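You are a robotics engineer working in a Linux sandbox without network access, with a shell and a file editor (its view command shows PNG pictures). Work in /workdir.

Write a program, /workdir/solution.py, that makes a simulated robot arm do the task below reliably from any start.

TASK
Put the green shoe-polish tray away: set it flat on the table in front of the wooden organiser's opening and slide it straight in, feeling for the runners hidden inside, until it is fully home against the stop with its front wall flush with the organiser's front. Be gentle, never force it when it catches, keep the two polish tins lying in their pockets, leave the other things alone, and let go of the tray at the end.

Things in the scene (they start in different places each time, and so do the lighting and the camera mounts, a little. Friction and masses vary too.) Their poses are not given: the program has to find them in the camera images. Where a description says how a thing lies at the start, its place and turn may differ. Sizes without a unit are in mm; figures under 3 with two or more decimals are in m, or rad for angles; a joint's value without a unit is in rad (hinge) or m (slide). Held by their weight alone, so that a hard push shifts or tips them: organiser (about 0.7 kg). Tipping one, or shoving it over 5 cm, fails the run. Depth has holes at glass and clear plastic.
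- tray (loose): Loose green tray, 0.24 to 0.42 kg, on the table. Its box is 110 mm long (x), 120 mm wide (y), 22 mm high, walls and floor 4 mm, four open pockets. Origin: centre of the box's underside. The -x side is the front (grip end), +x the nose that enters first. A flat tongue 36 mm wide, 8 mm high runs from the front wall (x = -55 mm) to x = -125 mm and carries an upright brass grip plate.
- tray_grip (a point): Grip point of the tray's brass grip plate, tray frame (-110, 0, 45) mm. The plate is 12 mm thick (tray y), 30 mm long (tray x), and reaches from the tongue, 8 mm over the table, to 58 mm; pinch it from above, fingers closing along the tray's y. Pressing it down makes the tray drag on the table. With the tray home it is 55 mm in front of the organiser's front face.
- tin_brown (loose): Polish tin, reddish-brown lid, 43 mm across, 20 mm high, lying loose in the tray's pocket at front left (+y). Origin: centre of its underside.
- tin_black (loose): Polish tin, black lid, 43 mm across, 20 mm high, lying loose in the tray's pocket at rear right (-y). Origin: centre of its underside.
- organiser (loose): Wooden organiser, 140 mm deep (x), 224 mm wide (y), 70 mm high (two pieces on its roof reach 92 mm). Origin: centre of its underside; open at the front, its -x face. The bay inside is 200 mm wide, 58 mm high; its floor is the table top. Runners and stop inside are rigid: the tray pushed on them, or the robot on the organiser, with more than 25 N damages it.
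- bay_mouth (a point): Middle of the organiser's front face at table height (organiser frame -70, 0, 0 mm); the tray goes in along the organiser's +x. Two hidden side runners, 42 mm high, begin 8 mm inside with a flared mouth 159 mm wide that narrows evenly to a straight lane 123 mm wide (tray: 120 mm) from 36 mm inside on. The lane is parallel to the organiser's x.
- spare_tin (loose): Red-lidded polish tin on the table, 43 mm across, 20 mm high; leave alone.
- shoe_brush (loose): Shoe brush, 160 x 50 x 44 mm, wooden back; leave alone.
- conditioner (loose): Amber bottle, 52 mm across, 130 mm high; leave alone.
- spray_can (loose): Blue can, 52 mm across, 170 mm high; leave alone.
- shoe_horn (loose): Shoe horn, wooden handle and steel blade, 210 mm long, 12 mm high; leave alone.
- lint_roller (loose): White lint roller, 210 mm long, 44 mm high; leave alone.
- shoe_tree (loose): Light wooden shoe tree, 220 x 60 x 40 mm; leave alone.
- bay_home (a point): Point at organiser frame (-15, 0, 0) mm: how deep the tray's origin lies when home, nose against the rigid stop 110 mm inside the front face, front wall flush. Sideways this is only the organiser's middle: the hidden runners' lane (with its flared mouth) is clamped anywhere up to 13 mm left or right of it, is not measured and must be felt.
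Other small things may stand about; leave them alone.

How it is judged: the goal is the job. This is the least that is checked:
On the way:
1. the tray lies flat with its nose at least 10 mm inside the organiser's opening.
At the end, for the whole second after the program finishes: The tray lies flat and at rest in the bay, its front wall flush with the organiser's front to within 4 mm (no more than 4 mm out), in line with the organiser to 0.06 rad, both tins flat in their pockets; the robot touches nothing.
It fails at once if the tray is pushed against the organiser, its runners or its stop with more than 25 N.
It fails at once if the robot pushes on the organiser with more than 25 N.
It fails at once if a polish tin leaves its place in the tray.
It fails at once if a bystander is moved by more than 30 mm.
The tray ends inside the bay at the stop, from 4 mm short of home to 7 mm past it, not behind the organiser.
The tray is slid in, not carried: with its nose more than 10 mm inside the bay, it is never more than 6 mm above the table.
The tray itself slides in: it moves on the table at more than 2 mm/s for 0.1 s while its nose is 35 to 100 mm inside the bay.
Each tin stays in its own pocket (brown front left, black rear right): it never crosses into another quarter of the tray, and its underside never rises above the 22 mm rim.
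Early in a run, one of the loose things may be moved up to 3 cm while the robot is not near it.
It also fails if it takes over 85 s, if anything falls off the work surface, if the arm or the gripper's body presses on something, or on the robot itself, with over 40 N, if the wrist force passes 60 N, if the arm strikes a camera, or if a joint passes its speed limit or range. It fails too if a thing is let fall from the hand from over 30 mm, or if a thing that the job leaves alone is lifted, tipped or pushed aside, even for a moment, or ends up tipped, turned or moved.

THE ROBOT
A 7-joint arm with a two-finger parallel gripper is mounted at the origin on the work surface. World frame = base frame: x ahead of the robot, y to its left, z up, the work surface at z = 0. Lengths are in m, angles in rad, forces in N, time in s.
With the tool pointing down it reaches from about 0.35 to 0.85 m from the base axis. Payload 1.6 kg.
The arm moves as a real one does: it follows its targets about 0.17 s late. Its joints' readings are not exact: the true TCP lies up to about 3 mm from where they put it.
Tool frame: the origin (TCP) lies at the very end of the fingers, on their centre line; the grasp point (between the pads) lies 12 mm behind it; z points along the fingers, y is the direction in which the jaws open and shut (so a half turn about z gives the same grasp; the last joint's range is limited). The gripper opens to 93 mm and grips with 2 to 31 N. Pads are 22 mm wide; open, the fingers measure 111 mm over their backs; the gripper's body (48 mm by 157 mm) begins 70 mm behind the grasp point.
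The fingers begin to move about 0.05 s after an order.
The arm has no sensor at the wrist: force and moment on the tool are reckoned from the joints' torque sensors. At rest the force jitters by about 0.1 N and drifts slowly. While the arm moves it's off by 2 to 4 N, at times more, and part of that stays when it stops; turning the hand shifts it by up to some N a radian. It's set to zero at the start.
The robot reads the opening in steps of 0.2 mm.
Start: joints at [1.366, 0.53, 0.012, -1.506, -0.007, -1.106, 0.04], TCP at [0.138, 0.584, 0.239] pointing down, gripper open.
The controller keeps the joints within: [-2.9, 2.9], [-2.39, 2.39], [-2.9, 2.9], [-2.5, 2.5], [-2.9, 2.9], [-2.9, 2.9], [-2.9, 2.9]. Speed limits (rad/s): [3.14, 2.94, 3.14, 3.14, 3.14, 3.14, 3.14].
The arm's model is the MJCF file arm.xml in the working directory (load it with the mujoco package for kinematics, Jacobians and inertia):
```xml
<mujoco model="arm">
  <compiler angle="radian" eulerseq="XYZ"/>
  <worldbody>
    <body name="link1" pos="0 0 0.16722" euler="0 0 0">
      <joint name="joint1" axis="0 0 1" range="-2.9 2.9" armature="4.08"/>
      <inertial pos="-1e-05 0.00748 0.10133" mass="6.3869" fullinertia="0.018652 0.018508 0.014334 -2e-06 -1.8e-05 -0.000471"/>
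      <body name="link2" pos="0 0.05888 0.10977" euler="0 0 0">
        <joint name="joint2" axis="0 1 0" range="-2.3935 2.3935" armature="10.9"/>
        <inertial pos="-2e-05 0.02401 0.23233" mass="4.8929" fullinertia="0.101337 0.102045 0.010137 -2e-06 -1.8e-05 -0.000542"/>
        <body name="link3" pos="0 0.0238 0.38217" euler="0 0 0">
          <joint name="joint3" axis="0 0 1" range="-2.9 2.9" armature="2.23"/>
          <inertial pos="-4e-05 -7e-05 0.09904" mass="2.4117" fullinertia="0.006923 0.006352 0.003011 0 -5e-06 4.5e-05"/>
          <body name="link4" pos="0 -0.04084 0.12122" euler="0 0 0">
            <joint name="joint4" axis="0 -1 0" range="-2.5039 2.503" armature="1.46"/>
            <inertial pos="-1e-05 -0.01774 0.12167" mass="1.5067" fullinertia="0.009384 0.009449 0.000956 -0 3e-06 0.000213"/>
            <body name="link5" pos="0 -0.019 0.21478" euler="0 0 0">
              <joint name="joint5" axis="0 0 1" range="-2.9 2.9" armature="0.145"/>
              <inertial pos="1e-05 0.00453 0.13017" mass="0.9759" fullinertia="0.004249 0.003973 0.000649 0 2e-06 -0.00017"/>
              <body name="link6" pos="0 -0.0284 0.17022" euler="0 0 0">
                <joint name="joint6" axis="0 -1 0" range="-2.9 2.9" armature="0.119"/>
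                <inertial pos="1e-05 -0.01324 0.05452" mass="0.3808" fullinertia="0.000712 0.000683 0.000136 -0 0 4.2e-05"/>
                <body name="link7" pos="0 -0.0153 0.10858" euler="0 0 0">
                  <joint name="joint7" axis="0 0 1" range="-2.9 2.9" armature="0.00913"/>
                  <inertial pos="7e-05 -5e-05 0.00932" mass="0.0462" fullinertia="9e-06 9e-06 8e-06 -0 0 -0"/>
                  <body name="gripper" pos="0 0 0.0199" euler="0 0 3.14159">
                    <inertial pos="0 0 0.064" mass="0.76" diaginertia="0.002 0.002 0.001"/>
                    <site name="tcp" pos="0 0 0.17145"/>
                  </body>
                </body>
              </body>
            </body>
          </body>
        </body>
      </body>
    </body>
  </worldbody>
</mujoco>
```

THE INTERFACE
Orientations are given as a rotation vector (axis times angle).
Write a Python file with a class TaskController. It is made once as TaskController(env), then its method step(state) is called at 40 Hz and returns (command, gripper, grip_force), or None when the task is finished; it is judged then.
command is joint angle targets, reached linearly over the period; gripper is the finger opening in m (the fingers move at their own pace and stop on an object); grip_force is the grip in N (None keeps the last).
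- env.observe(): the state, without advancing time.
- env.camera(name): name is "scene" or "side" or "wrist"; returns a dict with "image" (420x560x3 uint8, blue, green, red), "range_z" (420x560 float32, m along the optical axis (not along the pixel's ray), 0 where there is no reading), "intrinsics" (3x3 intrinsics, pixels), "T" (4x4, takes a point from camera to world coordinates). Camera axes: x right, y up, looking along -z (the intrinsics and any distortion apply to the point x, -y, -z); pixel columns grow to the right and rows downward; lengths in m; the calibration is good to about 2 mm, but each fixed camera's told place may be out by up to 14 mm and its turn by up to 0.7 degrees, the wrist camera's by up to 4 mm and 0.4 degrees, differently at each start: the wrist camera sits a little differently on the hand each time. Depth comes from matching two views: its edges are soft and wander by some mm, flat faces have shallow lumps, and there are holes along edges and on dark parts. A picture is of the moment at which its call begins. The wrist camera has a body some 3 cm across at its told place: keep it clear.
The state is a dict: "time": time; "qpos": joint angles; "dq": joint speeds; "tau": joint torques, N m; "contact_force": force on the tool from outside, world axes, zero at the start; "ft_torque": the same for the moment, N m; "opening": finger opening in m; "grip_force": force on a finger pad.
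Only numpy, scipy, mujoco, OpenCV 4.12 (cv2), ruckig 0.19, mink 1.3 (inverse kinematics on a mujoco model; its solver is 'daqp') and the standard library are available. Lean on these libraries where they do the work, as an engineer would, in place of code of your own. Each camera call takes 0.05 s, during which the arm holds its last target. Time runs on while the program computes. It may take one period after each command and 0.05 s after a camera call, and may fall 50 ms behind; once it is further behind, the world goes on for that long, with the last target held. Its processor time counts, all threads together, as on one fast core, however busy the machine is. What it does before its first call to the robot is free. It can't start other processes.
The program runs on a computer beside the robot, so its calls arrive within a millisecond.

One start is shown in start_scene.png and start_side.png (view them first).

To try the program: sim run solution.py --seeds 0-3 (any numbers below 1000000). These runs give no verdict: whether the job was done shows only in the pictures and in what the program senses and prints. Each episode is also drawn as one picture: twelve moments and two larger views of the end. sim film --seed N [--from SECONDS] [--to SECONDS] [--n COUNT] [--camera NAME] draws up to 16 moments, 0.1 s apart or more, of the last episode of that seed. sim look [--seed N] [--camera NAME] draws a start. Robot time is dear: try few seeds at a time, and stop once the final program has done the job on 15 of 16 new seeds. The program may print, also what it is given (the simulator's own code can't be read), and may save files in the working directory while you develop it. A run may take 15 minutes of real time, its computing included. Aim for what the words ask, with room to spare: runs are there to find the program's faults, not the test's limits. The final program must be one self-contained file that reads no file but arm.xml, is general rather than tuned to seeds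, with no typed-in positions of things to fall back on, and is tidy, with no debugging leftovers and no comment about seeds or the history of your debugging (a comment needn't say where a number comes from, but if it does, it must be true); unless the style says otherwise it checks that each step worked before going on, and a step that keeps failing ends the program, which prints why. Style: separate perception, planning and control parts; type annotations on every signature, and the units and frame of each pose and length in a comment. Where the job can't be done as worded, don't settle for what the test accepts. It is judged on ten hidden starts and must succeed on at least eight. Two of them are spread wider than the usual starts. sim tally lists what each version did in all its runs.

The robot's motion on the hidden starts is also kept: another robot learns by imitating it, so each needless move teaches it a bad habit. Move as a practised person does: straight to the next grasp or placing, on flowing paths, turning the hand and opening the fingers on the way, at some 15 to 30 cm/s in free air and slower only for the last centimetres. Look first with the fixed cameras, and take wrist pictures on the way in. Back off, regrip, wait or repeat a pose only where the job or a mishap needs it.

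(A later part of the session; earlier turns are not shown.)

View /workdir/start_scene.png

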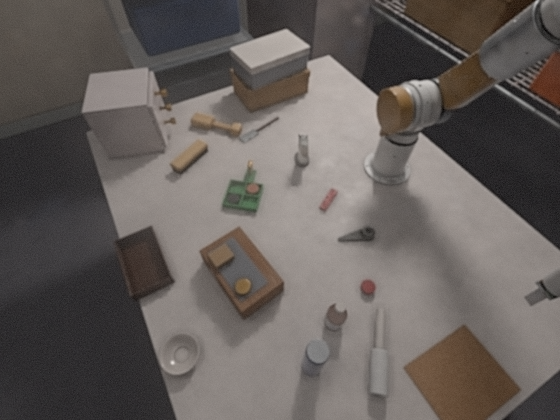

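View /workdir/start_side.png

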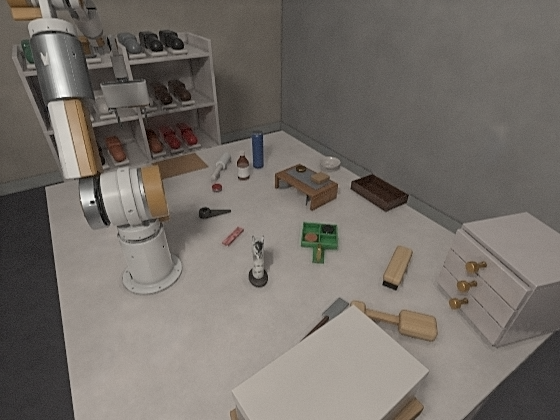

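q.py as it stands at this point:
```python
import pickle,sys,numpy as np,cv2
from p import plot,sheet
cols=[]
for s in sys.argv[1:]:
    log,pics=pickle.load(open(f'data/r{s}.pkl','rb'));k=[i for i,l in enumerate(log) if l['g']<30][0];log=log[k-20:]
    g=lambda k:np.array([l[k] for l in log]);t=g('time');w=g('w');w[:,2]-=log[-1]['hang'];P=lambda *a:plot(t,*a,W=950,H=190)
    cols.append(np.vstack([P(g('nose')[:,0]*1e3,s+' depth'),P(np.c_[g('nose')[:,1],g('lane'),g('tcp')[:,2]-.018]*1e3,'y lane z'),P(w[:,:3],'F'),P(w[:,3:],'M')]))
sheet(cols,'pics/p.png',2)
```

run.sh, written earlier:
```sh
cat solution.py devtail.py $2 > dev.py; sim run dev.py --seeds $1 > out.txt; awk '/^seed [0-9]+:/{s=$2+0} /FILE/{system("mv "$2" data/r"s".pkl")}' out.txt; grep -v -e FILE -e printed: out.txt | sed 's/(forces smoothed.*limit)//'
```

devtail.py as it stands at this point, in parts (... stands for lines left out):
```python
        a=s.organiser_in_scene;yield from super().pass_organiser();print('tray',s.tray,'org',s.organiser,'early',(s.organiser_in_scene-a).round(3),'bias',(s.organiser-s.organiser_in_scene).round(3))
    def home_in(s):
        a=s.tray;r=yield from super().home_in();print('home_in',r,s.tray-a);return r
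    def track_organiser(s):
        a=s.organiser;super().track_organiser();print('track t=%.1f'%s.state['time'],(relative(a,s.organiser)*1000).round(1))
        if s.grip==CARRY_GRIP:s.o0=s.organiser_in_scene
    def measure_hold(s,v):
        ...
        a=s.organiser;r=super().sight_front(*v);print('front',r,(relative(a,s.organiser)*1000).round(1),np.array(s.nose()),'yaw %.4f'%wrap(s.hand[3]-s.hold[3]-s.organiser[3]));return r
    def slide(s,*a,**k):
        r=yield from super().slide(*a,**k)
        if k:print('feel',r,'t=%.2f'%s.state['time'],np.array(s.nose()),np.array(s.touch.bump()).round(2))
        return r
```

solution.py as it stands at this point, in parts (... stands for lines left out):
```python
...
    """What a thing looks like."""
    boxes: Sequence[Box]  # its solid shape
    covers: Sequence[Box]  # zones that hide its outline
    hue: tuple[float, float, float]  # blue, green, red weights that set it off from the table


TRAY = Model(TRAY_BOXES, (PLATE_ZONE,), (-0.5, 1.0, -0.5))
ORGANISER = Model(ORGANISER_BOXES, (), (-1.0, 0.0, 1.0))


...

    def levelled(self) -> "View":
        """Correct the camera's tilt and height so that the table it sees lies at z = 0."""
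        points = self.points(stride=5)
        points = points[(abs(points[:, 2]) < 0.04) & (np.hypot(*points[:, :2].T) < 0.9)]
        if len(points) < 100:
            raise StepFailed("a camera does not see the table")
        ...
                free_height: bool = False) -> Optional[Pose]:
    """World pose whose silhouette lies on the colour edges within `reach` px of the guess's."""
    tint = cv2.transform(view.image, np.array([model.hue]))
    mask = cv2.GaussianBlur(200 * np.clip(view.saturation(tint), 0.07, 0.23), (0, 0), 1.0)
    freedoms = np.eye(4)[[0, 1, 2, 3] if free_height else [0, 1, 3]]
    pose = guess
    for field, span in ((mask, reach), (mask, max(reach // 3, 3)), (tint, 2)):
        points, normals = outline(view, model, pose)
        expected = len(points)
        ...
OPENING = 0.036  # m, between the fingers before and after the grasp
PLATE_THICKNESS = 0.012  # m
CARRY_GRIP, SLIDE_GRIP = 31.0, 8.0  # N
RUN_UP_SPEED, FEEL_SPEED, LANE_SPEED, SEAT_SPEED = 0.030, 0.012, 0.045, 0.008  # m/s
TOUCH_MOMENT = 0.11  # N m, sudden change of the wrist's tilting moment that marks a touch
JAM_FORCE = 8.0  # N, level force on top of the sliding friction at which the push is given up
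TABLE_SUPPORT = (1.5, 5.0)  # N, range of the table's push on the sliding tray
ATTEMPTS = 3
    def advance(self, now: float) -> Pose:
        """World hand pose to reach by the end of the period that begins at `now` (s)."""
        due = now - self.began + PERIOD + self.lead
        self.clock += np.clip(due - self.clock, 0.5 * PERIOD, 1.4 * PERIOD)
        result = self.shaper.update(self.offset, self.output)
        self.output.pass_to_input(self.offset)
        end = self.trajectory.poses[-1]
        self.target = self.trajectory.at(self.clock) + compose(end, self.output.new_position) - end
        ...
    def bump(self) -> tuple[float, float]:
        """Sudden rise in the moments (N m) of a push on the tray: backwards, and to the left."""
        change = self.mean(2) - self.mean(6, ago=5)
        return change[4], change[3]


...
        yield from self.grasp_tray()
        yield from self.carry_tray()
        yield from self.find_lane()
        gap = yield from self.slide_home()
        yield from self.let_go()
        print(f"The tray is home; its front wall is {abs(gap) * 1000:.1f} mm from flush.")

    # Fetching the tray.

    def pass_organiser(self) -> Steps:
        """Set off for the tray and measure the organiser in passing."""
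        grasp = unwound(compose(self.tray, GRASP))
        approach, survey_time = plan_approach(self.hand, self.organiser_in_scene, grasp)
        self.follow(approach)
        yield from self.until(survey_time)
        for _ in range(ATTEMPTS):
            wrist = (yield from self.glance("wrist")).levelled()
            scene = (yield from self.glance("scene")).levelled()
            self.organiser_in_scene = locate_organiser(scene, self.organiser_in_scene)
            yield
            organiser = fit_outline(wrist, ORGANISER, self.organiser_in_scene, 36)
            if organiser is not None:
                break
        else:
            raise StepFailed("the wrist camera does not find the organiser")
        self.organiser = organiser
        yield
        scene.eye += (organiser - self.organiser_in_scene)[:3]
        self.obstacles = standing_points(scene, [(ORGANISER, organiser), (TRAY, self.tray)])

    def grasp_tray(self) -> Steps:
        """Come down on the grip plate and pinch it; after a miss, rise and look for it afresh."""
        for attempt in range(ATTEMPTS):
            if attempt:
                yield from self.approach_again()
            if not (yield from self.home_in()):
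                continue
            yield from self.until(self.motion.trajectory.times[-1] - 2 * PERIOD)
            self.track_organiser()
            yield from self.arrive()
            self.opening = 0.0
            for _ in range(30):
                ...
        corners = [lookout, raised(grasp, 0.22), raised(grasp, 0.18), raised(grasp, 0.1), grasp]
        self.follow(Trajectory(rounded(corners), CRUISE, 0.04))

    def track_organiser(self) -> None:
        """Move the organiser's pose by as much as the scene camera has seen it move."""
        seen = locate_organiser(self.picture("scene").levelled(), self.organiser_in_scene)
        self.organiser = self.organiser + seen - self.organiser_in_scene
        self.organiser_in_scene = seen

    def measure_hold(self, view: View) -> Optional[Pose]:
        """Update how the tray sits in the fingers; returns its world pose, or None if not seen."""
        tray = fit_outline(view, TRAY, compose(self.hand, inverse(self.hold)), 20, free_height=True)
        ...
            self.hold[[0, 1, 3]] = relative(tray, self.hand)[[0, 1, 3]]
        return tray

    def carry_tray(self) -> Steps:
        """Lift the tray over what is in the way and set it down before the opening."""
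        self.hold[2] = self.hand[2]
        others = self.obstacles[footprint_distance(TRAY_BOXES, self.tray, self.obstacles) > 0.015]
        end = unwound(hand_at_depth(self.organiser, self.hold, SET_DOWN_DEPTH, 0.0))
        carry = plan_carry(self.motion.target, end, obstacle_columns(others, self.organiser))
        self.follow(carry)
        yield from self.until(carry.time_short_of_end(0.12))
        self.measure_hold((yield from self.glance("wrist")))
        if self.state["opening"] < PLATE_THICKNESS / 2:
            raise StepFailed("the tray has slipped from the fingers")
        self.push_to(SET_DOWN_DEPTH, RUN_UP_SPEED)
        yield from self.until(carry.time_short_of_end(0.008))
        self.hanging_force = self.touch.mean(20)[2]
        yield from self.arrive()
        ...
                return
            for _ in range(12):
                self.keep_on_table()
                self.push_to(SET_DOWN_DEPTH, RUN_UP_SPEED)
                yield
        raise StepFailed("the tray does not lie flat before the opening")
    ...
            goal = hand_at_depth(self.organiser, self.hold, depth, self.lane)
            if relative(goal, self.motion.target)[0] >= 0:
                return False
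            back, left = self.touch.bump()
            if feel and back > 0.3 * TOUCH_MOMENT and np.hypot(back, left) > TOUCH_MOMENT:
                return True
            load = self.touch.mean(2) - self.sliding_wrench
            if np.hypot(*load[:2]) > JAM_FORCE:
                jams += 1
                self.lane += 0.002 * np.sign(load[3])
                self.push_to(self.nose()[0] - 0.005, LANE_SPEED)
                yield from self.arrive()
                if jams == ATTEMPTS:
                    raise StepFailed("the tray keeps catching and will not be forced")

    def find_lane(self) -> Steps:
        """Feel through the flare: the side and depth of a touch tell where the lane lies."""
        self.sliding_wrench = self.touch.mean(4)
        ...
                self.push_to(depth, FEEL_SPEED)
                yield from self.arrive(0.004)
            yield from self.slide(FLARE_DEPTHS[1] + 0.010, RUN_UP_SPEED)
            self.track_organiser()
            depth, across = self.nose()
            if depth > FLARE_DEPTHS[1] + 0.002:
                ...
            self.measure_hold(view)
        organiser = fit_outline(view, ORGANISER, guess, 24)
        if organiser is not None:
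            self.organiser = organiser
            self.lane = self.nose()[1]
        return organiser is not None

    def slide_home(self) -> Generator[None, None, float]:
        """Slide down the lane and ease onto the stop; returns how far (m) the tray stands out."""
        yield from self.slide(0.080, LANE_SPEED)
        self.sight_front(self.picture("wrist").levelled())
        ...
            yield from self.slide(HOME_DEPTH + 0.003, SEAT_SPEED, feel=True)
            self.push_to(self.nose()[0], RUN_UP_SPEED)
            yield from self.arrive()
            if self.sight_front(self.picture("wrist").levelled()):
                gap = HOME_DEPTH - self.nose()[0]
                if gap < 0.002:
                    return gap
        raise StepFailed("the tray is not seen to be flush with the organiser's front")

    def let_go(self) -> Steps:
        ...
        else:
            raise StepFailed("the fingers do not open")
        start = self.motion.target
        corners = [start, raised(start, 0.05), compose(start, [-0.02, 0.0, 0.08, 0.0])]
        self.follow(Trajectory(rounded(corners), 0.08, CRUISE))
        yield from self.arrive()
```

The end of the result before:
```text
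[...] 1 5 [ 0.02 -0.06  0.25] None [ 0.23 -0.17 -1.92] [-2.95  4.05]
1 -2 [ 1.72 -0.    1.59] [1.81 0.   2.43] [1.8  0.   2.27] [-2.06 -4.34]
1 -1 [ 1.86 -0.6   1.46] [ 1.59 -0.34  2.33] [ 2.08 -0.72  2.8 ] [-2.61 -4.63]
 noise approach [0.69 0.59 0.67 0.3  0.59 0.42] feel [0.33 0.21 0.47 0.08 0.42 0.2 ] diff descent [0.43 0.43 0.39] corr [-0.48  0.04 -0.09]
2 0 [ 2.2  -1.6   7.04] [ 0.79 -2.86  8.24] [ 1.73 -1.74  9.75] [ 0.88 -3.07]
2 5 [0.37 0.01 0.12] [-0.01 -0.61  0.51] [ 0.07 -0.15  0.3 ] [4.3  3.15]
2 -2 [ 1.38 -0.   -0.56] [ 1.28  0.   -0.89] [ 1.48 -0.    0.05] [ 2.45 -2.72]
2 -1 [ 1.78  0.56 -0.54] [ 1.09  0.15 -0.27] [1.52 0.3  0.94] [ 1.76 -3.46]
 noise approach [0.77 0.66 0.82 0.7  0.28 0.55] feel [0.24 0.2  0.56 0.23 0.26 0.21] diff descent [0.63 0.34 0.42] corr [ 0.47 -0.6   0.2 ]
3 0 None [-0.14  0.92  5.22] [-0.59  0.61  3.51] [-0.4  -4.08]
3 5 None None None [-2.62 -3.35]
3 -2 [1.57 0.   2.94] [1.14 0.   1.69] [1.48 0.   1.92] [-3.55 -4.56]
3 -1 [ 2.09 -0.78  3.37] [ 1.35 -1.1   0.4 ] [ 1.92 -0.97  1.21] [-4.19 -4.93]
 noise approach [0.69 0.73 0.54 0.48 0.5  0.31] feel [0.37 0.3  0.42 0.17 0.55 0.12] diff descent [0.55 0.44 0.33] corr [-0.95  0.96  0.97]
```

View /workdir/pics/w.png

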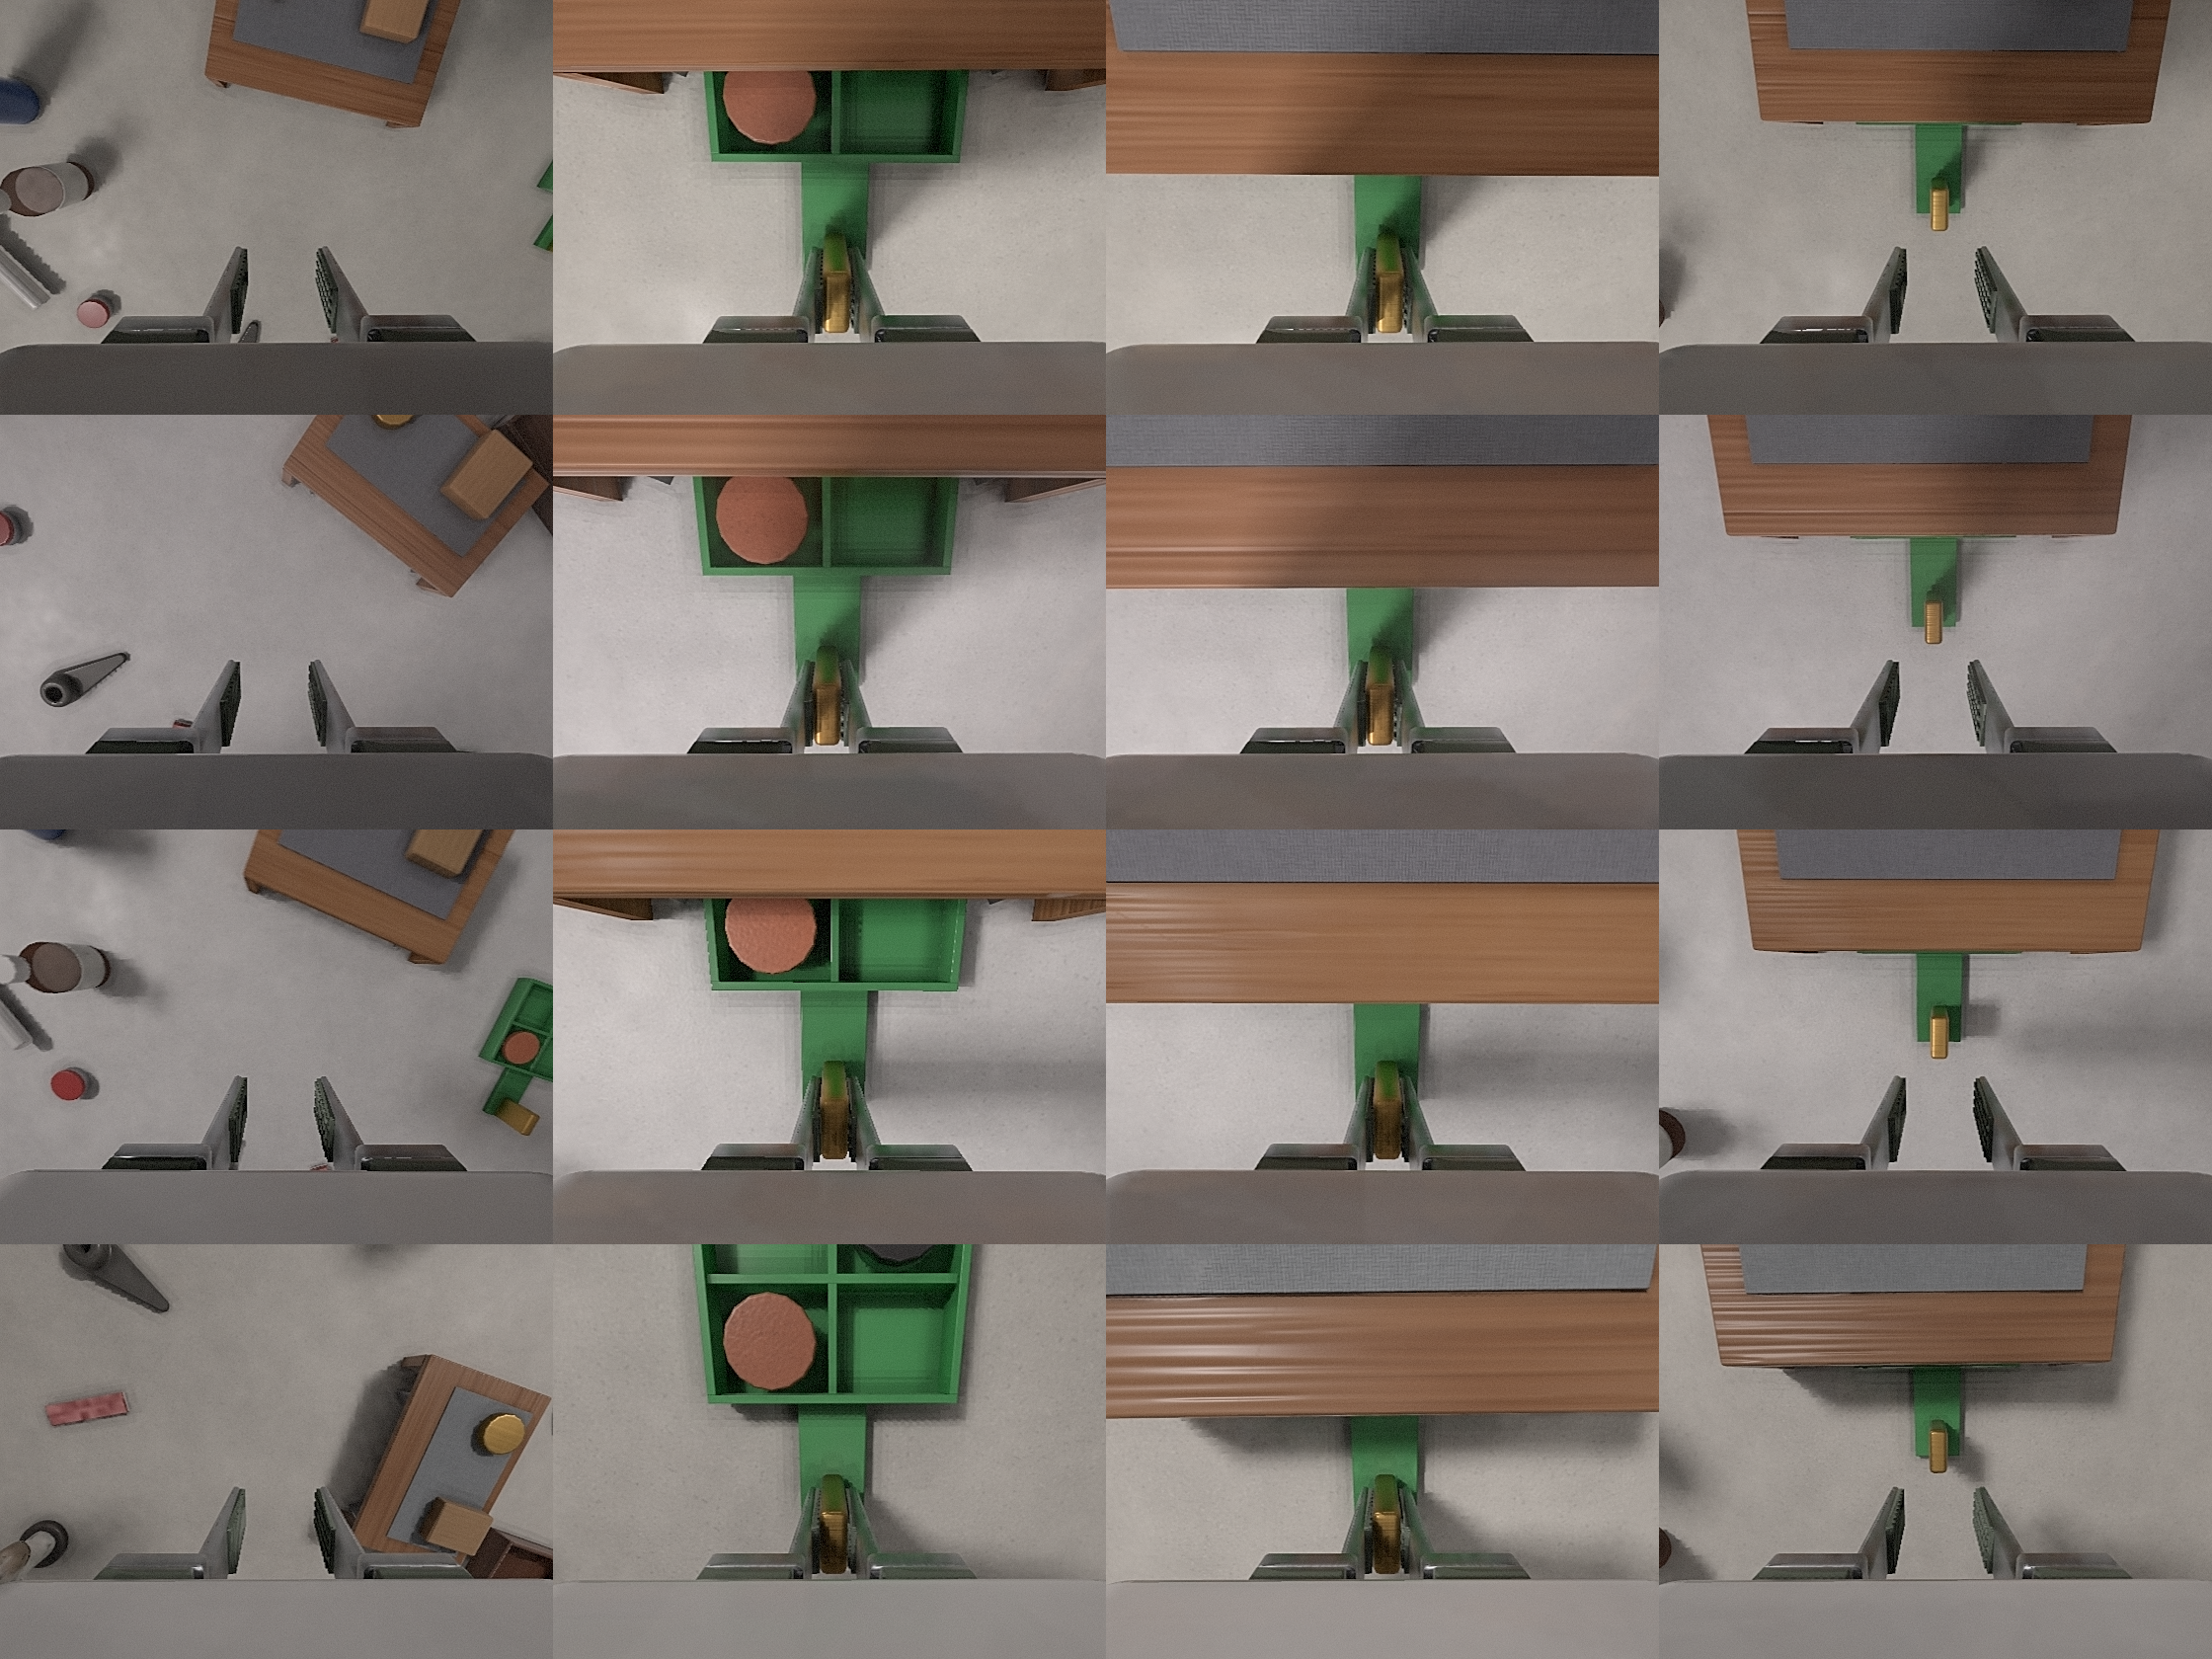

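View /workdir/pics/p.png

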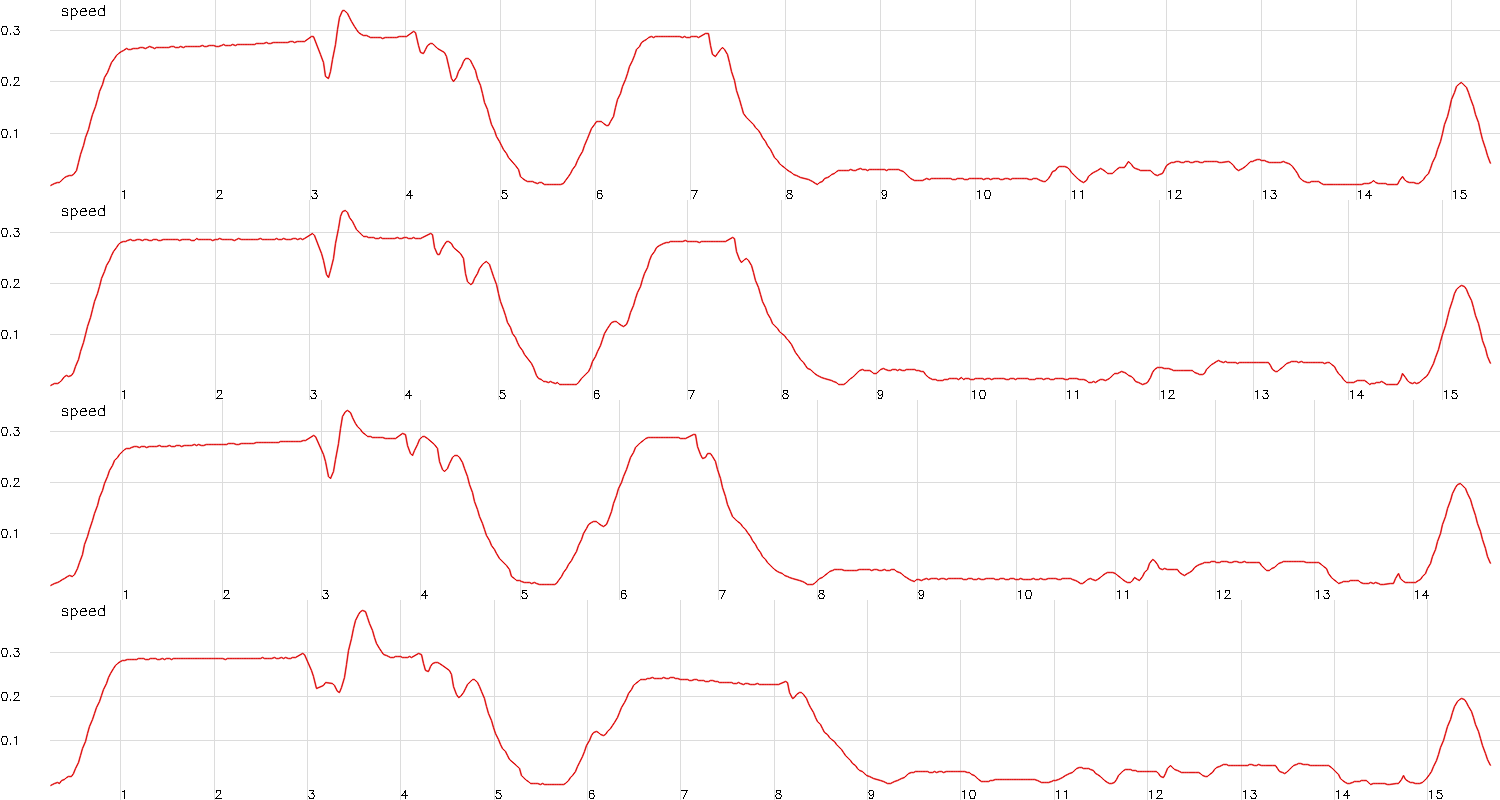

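```bash
cd /workdir; cat > ed.py <<'E'
s=open('solution.py').read()
def R(a,b):
    global s
    assert s.count(a)==1,(s.count(a),a);s=s.replace(a,b)
def B(a,z,b):
    global s
    i=s.index(a);j=s.index(z,i) if z else len(s);s=s[:i]+b+s[j:]
def W():open('solution.py','w').write(s)
E
python - <<'E'
from ed import *
R('''        points = self.points(stride=5)
''','''        blue, green, red = cv2.split(self.image)
        tinted = (green > 1.15 * np.maximum(red, blue)) | (red > 1.5 * blue)
        points = self.points(cv2.dilate(tinted.astype(np.uint8), np.ones((15, 15), np.uint8)) == 0, 5)
''')
R('''set it off from the table
''','''set it off from the table
    dark_sides: bool  # whether its outline is often in deep shade
''')
R('''(-0.5, 1.0, -0.5))
ORGANISER = Model(ORGANISER_BOXES, (), (-1.0, 0.0, 1.0))''','''(-0.5, 1.0, -0.5), False)
STOWED_TRAY = TRAY._replace(covers=(PLATE_ZONE, ((-0.050, 0.060), (-0.070, 0.070), (0.0, 0.022))))
ORGANISER = Model(ORGANISER_BOXES, (), (-1.0, 0.0, 1.0), True)''')
R('''    mask = cv2.GaussianBlur(200 * np.clip(view.saturation(tint), 0.07, 0.23), (0, 0), 1.0)
''','''    saturation = view.saturation(tint)
    mask = cv2.GaussianBlur(200 * np.clip(saturation, 0.07, 0.23), (0, 0), 1.0)
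    fine = 100 * np.minimum(saturation, 0.4) if model.dark_sides else tint
''')
R("(tint, 2))","(fine, 2))")
B("        yield from self.until(survey_time)","        self.organiser = organiser\n",'''        yield from self.until(survey_time - 0.2)
        for attempt in range(ATTEMPTS):
            if not attempt:
                scene = (yield from self.glance("scene")).levelled()
                self.organiser_in_scene = locate_organiser(scene, self.organiser_in_scene)
                yield
            before = self.organiser_in_scene
            wrist = (yield from self.glance("wrist")).levelled()
            organiser = fit_outline(wrist, ORGANISER, before, 36)
            yield
            scene = (yield from self.glance("scene")).levelled()
            self.organiser_in_scene = locate_organiser(scene, before)
            if organiser is not None and np.linalg.norm((self.organiser_in_scene - before)[:2]) < 0.003:
                break
        else:
            raise StepFailed("the wrist camera does not find the organiser at rest")
''')
R('''        for attempt in range(ATTEMPTS):
            if not attempt:
                scene = (yield from self.glance("scene")).levelled()
                self.organiser_in_scene = locate_organiser(scene, self.organiser_in_scene)
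                yield
''','''        scene = (yield from self.glance("scene")).levelled()
        self.organiser_in_scene = locate_organiser(scene, self.organiser_in_scene)
        for _ in range(ATTEMPTS):
            yield
''')
R('''measure the organiser in passing."""''','''measure the organiser in passing.

        Scene pictures just before and after the wrist's make sure that both cameras saw it in the
        same place, so that the scene camera can track it from then on.
        """''')
R('''        self.clock += np.clip(due - self.clock, 0.5 * PERIOD, 1.4 * PERIOD)
''','''        self.clock += np.clip(due - self.clock, 0.5 * PERIOD, 1.4 * PERIOD)
        self.began += max(due - self.clock - 1.5 * PERIOD, 0.0)  # a long pause is not made up
''')
B("    def measure_hold","    def carry_tray",'''    def held_tray(self, view: View) -> Optional[Pose]:
        """World pose of the tray in the fingers, from a wrist picture of this period."""
        return fit_outline(view, TRAY, compose(self.hand, inverse(self.hold)), 20, free_height=True)

    def measure_hold(self, view: View) -> Optional[Pose]:
        """Update how the tray sits in the fingers; returns its world pose, or None if not seen."""
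        tray = self.held_tray(view)
        if tray is not None:
            self.hold[[0, 1, 3]] = relative(tray, self.hand)[[0, 1, 3]]
        return tray

''')
R('''        yield from self.until(carry.time_short_of_end(0.12))
''','''        yield from self.until(carry.time_short_of_end(0.17))
        self.track_organiser((yield from self.glance("scene")))
        self.motion.aim(hand_at_depth(self.organiser, self.hold, SET_DOWN_DEPTH, 0.0))
        yield from self.until(carry.time_short_of_end(0.10))
''')
R('''        self.push_to(SET_DOWN_DEPTH, RUN_UP_SPEED)
        yield from self.until(carry''','''        self.motion.aim(hand_at_depth(self.organiser, self.hold, SET_DOWN_DEPTH, 0.0))
        yield from self.until(carry''')
R("def track_organiser(self)","def track_organiser(self, scene: View)")
R('seen = locate_organiser(self.picture("scene").levelled(),','seen = locate_organiser(scene.levelled(),')
R('''            self.track_organiser()
            yield from self.arrive()''','''            self.track_organiser(self.picture("scene"))
            yield from self.arrive()''')
R("self.hold[2] = self.hand[2]\n","self.hold[2] = self.hand[2] + 0.0003\n")
R('''            back, left = self.touch.bump()
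            if feel and back > 0.3 * TOUCH_MOMENT and np.hypot(back, left) > TOUCH_MOMENT:
                return True
            load = self.touch.mean(2) - self.sliding_wrench
''','''            load = self.touch.mean(2) - self.sliding_wrench
            if feel and min(self.touch.bump()[0], load[4]) > TOUCH_MOMENT:
                return True
''')
R("TOUCH_MOMENT = 0.11","TOUCH_MOMENT = 0.20")
R("return change[4], change[3]","return change[4], change[3] + change[5]")
R("JAM_FORCE = 8.0","TOUCH_SWING = 0.003  # rad, turn of the tray in the fingers that marks a touch\nGRIP_GIVE = 0.01  # rad of that turn that a N m of sideways moment counts for\nJAM_FORCE = 7.0")
R("31.0, 8.0","31.0, 5.0")
R("0.030, 0.012, 0.045","0.030, 0.018, 0.045")
B("    def find_lane","    def slide_home",'''    def tray_turn(self) -> float:
        """The tray's yaw in the hand frame (rad), from a wrist picture taken now."""
        tray = self.held_tray(self.picture("wrist"))
        return -self.hold[3] if tray is None else relative(self.hand, tray)[3]

    def feel_flare(self, least_swing: float) -> Generator[None, None, float]:
        """Creep through the flare; returns 1 if a runner pushes the nose left, -1 if right, else 0.

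        A touch shows in the wrist's moments, or as a swing (rad) of the tray in the light grip.
        """
        at_rest = self.tray_turn()
        for depth in np.arange(self.nose()[0] + 0.004, FLARE_DEPTHS[1] + 0.006, 0.002):
            bumped = yield from self.slide(depth, FEEL_SPEED, feel=True)
            swing = self.tray_turn() - at_rest
            if bumped or abs(swing) > least_swing:
                return np.sign(swing + GRIP_GIVE * self.touch.bump()[1])
            at_rest += 0.3 * swing
        return 0.0

    def find_lane(self) -> Steps:
        """Get the nose between the runners: a touch's side and depth tell where the lane lies."""
        self.sliding_wrench = self.touch.mean(4)
        yield from self.slide(0.013, RUN_UP_SPEED)
        self.sliding_wrench = self.touch.mean(8)
        for touches in range(2 * ATTEMPTS):
            side = yield from self.feel_flare(TOUCH_SWING * (2 if touches else 1))
            depth, across = self.nose()
            if side:
                self.lane = across + side * np.interp(depth - 0.001, FLARE_DEPTHS, FLARE_PLAY)
            if side and depth < FLARE_DEPTHS[1] - 0.002:
                self.push_to(depth + 0.001, FEEL_SPEED)
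                yield from self.arrive(0.004)
                continue
            yield from self.slide(FLARE_DEPTHS[1] + 0.011, RUN_UP_SPEED)
            self.track_organiser(self.picture("scene"))
            if self.nose()[0] > FLARE_DEPTHS[1] + 0.002:
                return
        raise StepFailed("the tray does not find the lane between the runners")

    def sight_front(self, view: View) -> bool:
        """Measure tray and organiser in one wrist picture; tells whether the front was seen."""
        if self.nose()[0] < HOME_DEPTH - 0.012:
            self.measure_hold(view)
        organiser = fit_outline(view, ORGANISER, self.organiser, 24)
        if organiser is not None:
            self.organiser = organiser
        self.lane = self.nose()[1]
        return organiser is not None

''')
R("def slide_home(self) -> Generator[None, None, float]:","def slide_home(self) -> Steps:")
R("; returns how far (m) the tray stands out.",".")
R('''            if self.sight_front(self.picture("wrist").levelled()):
                gap = HOME_DEPTH - self.nose()[0]
                if gap < 0.002:
                    return gap
''','''            seen = self.sight_front(self.picture("wrist").levelled())
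            if seen and self.nose()[0] > HOME_DEPTH - 0.002:
                return
''')
R('''        gap = yield from self.slide_home()''','''        yield from self.slide_home()''')
R('''        print(f"The tray is home; its front wall is {abs(gap) * 1000:.1f} mm from flush.")
''','''        self.inspect()
''')
R("[-0.02, 0.0, 0.08, 0.0]","[-0.035, 0.0, 0.08, 0.0]")
import ed
ed.s+='''
    def inspect(self) -> None:
        """Check that the released tray lies flush with the organiser's front."""
        view = self.picture("wrist").levelled()
        home = hand_at_depth(self.organiser, np.zeros(4), HOME_DEPTH, self.lane)
        tray = fit_outline(view, STOWED_TRAY, home, 12)
        organiser = fit_outline(view, ORGANISER, self.organiser, 12)
        if tray is None or organiser is None:
            raise StepFailed("the tray was pushed home, but is not to be made out after letting go")
        x, _, _, askew = relative(organiser, tray)
        gap = FRONT_X + HOME_DEPTH - NOSE_X - x  # m, front wall before the front face
        result = f"{gap * 1000:.1f} mm out and {askew:.3f} rad askew"
        if gap > 0.004 or abs(askew) > 0.06:
            raise StepFailed(f"the released tray lies {result}")
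        print(f"The tray is home: {result}.")
'''
W()
d=open('devtail.py').read()
d=d.replace("def track_organiser(s):","def track_organiser(s,v):").replace("super().track_organiser()","super().track_organiser(v)")
d=d.replace("if k:print('feel'","if k and a[0]>.1:print('feel'")
d+='''    def tray_turn(s):
        r=super().tray_turn();s.tt.append('%.0f:%.1f(%.2f,%.2f)'%(s.nose()[0]*1e3,r*1e3,*s.touch.bump()));return r
    def feel_flare(s,a):
        s.tt=[];r=yield from super().feel_flare(a);print('flare',r,'t=%.1f'%s.state['time'],*s.tt);return r
'''
open('devtail.py','w').write(d)
E
sh run.sh 0,3,4,5; python q.py 0 3 4 5
```

View /workdir/pics/p.png

```text
seed 0: ran (17.23 s, 0.11 s of it while the program computed)
  peaks : {'wrist_N': 5.34, 'joint_speed': 0.23}
    tray [ 0.5808 -0.28    0.     -0.3491] org [ 0.7055  0.0893  0.     -0.1988] early [0. 0. 0. 0.] bias [0.    0.008 0.    0.005]
    home_in True [-0.0065  0.003   0.     -0.0202]
    track t=5.1 [  5.9 -16.1   0.    1.4]
    carry top 0.051 T 2.8 crowd 0.00 cpu 0.008
    track t=6.9 [ 0.1 -0.3  0.   0. ]
    hold [-106.9    1.3   19.3   -6. ] -1.1
    hold [-107.6    2.1   19.3   -5.6] -1.6
    flare 1.0 t=10.8 8:3.0(-0.01,0.01) 11:2.9(-0.03,0.03) 13:3.1(-0.13,0.10) 15:3.0(0.02,-0.05) 17:3.2(0.04,-0.13) 18:3.0(-0.04,-0.05) 20:3.1(0.06,-0.01) 22:3.0(-0.02,0.06) 24:3.1(-0.03,-0.03) 26:3.5(0.19,0.24) 28:5.5(0.22,0.30) 29:6.2(0.21,0.29)
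    flare 0.0 t=12.1 31:1.7(-0.29,-0.61) 33:2.8(0.04,0.20) 35:3.0(0.07,0.06) 37:3.0(-0.14,0.05) 39:3.0(-0.09,0.01)
    track t=12.3 [ 0.3 -0.7  0.  12. ]
    hold [-107.6    2.3   19.3   -2.7] -0.7
    front True [-1.  -2.5  0.  -9. ] [0.0741 0.0093] yaw 0.0061
    feel True t=14.38 [0.1101 0.0092] [ 0.23 -0.02]
    front True [ 1.3  0.   0.  -0.7] [0.1095 0.0092] yaw 0.0007
    The tray is home: -0.9 mm out and 0.002 rad askew.
    org shoved [ 1.7358 -0.7814  0.      7.776 ]
seed 3: ran (18.34 s, 0.09 s of it while the program computed)
  peaks : {'wrist_N': 6.74, 'joint_speed': 0.53}
    tray [ 0.5444 -0.2698  0.      2.0944] org [0.6956 0.1015 0.     0.0255] early [ 0.021 -0.008  0.     0.005] bias [-0.002 -0.009  0.    -0.009]
    home_in True [-0.0035 -0.0087  0.     -0.0112]
    track t=5.2 [ 0.2 -0.1  0.  -1.9]
    carry top 0.051 T 3.6 crowd 0.00 cpu 0.012
    track t=7.9 [-0.3  0.1  0.   0.8]
    hold [-108.6    0.2   19.4   -2. ] -0.3
    hold [-109.3    0.8   19.4   -2.7] -0.8
    flare -1.0 t=11.2 8:1.1(-0.08,0.03) 11:0.5(-0.06,0.00) 13:1.3(-0.01,-0.09) 15:1.4(0.09,-0.02) 16:1.3(0.05,0.04) 18:1.4(-0.01,-0.02) 20:1.6(-0.01,0.02) 22:1.2(0.09,-0.06) 23:0.7(0.23,-0.21)
    flare 0.0 t=13.1 25:4.3(-0.16,0.09) 26:1.9(0.14,-0.16) 29:2.0(-0.05,-0.12) 31:1.8(-0.05,-0.04) 33:1.9(0.01,0.06) 35:1.9(0.03,-0.02) 37:2.0(0.02,0.02) 39:1.8(0.01,0.03)
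    track t=13.4 [ 0.2  0.3  0.  -4.9]
    hold [-109.1    0.9   20.2   -1.2] -0.1
    front True [ 1.6 -0.4  0.   0.1] [ 0.0717 -0.0108] yaw -0.0017
    feel True t=15.49 [ 0.1101 -0.0109] [0.23 0.06]
    front True [ 1.4  0.   0.  -2.1] [ 0.1093 -0.0108] yaw 0.0019
    The tray is home: 0.8 mm out and 0.010 rad askew.
    org shoved [ 1.2109  0.6334  0.     -2.3591]
seed 4: ran (16.8 s, 0.1 s of it while the program computed)
  peaks : {'wrist_N': 5.49, 'joint_speed': 0.49}
    tray [ 0.5112 -0.2514  0.      1.2566] org [ 0.7227 -0.0024  0.     -0.166 ] early [ 0.018 -0.009  0.    -0.   ] bias [ 0.001 -0.003  0.     0.   ]
    home_in True [-0.0019  0.0021  0.      0.0004]
    track t=5.2 [-0.4  0.   0.   3.4]
    carry top 0.051 T 3.1 crowd 0.00 cpu 0.012
    track t=7.3 [-0.5 -0.2  0.  -4.4]
    hold [-105.8    0.2   19.4   -4. ] -15.1
    hold [-108.9    0.5   19.4   -4.7] -1.3
    flare 0.0 t=11.8 8:4.1(-0.01,-0.03) 11:4.1(-0.03,-0.04) 12:4.0(-0.11,-0.04) 14:3.9(-0.10,0.01) 16:4.1(0.01,0.01) 18:4.0(0.06,-0.01) 21:4.0(0.09,-0.02) 22:3.9(0.10,-0.06) 24:4.0(0.03,0.01) 26:3.9(0.03,0.02) 28:4.0(0.01,0.07) 30:4.0(0.00,0.02) 32:4.0(0.07,0.00) 34:4.1(0.03,0.03) 36:4.1(-0.05,0.02) 39:4.2(-0.12,0.06)
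    track t=12.1 [ 0.3 -0.3  0.  11.6]
    hold [-109.     0.6   19.8   -6.8] -0.1
    front True [  0.6  -2.7   0.  -27.2] [0.0733 0.0032] yaw 0.0296
    feel True t=13.95 [0.108 0.003] [ 0.33 -0.01]
    front True [0.3 0.  0.  3.2] [0.1092 0.003 ] yaw -0.0030
    The tray is home: 0.2 mm out and -0.006 rad askew.
    org shoved [1.6848 0.2203 0.     0.0241]
seed 5: ran (16.7 s, 0.1 s of it while the program computed)
  peaks : {'wrist_N': 6.92, 'joint_speed': 0.26}
    tray [ 0.5056 -0.173   0.     -0.7679] org [ 0.7019  0.0852  0.     -0.0995] early [-0.     0.001  0.    -0.001] bias [-0.008 -0.009  0.    -0.007]
    home_in True [-0.006   0.0015  0.      0.011 ]
    track t=4.8 [-26.8   8.6   0.   -0.8]
    carry top 0.051 T 2.4 crowd 0.00 cpu 0.010
    track t=6.3 [0.1 0.3 0.  0.8]
    hold [-106.6    1.4   19.3   -0.3] -3.6
    hold [-107.     1.1   19.3   -0.4] -0.5
    flare -1.0 t=9.6 9:-3.2(-0.03,0.03) 11:-3.2(-0.05,0.00) 13:-3.1(0.18,0.09) 15:-3.1(0.12,-0.02) 17:-3.3(0.01,0.12) 19:-3.0(0.00,0.10) 21:-3.2(0.05,-0.04) 22:-4.1(0.23,-0.20)
    flare 0.0 t=11.7 23:-2.0(-0.30,-0.25) 24:-3.5(0.16,-0.02) 27:-3.4(0.11,-0.08) 29:-3.4(0.14,0.14) 31:-3.5(0.08,0.06) 33:-3.4(-0.08,-0.11) 35:-1.3(0.12,0.16) 37:-1.3(-0.07,0.08) 39:0.2(0.06,0.14)
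    track t=11.9 [-0.5  0.   0.  -7.2]
    hold [-107.1    1.3   19.3   -4.2] 0.2
    front True [ 0.9  1.2  0.  -4. ] [ 0.073  -0.0124] yaw 0.0080
    feel True t=13.85 [ 0.1087 -0.0129] [ 0.24 -0.24]
    front True [ 0.7 -0.   0.   7.6] [ 0.1095 -0.0132] yaw -0.0081
    The tray is home: -0.1 mm out and -0.001 rad askew.
    org shoved [ 1.9151  0.1222  0.     -8.5398]
seed 0 drawn, picture: /workdir/pics/film_24_0.png
seed 3 drawn, picture: /workdir/pics/film_24_3.png
seed 4 drawn, picture: /workdir/pics/film_24_4.png
seed 5 drawn, picture: /workdir/pics/film_24_5.png
4 run
```

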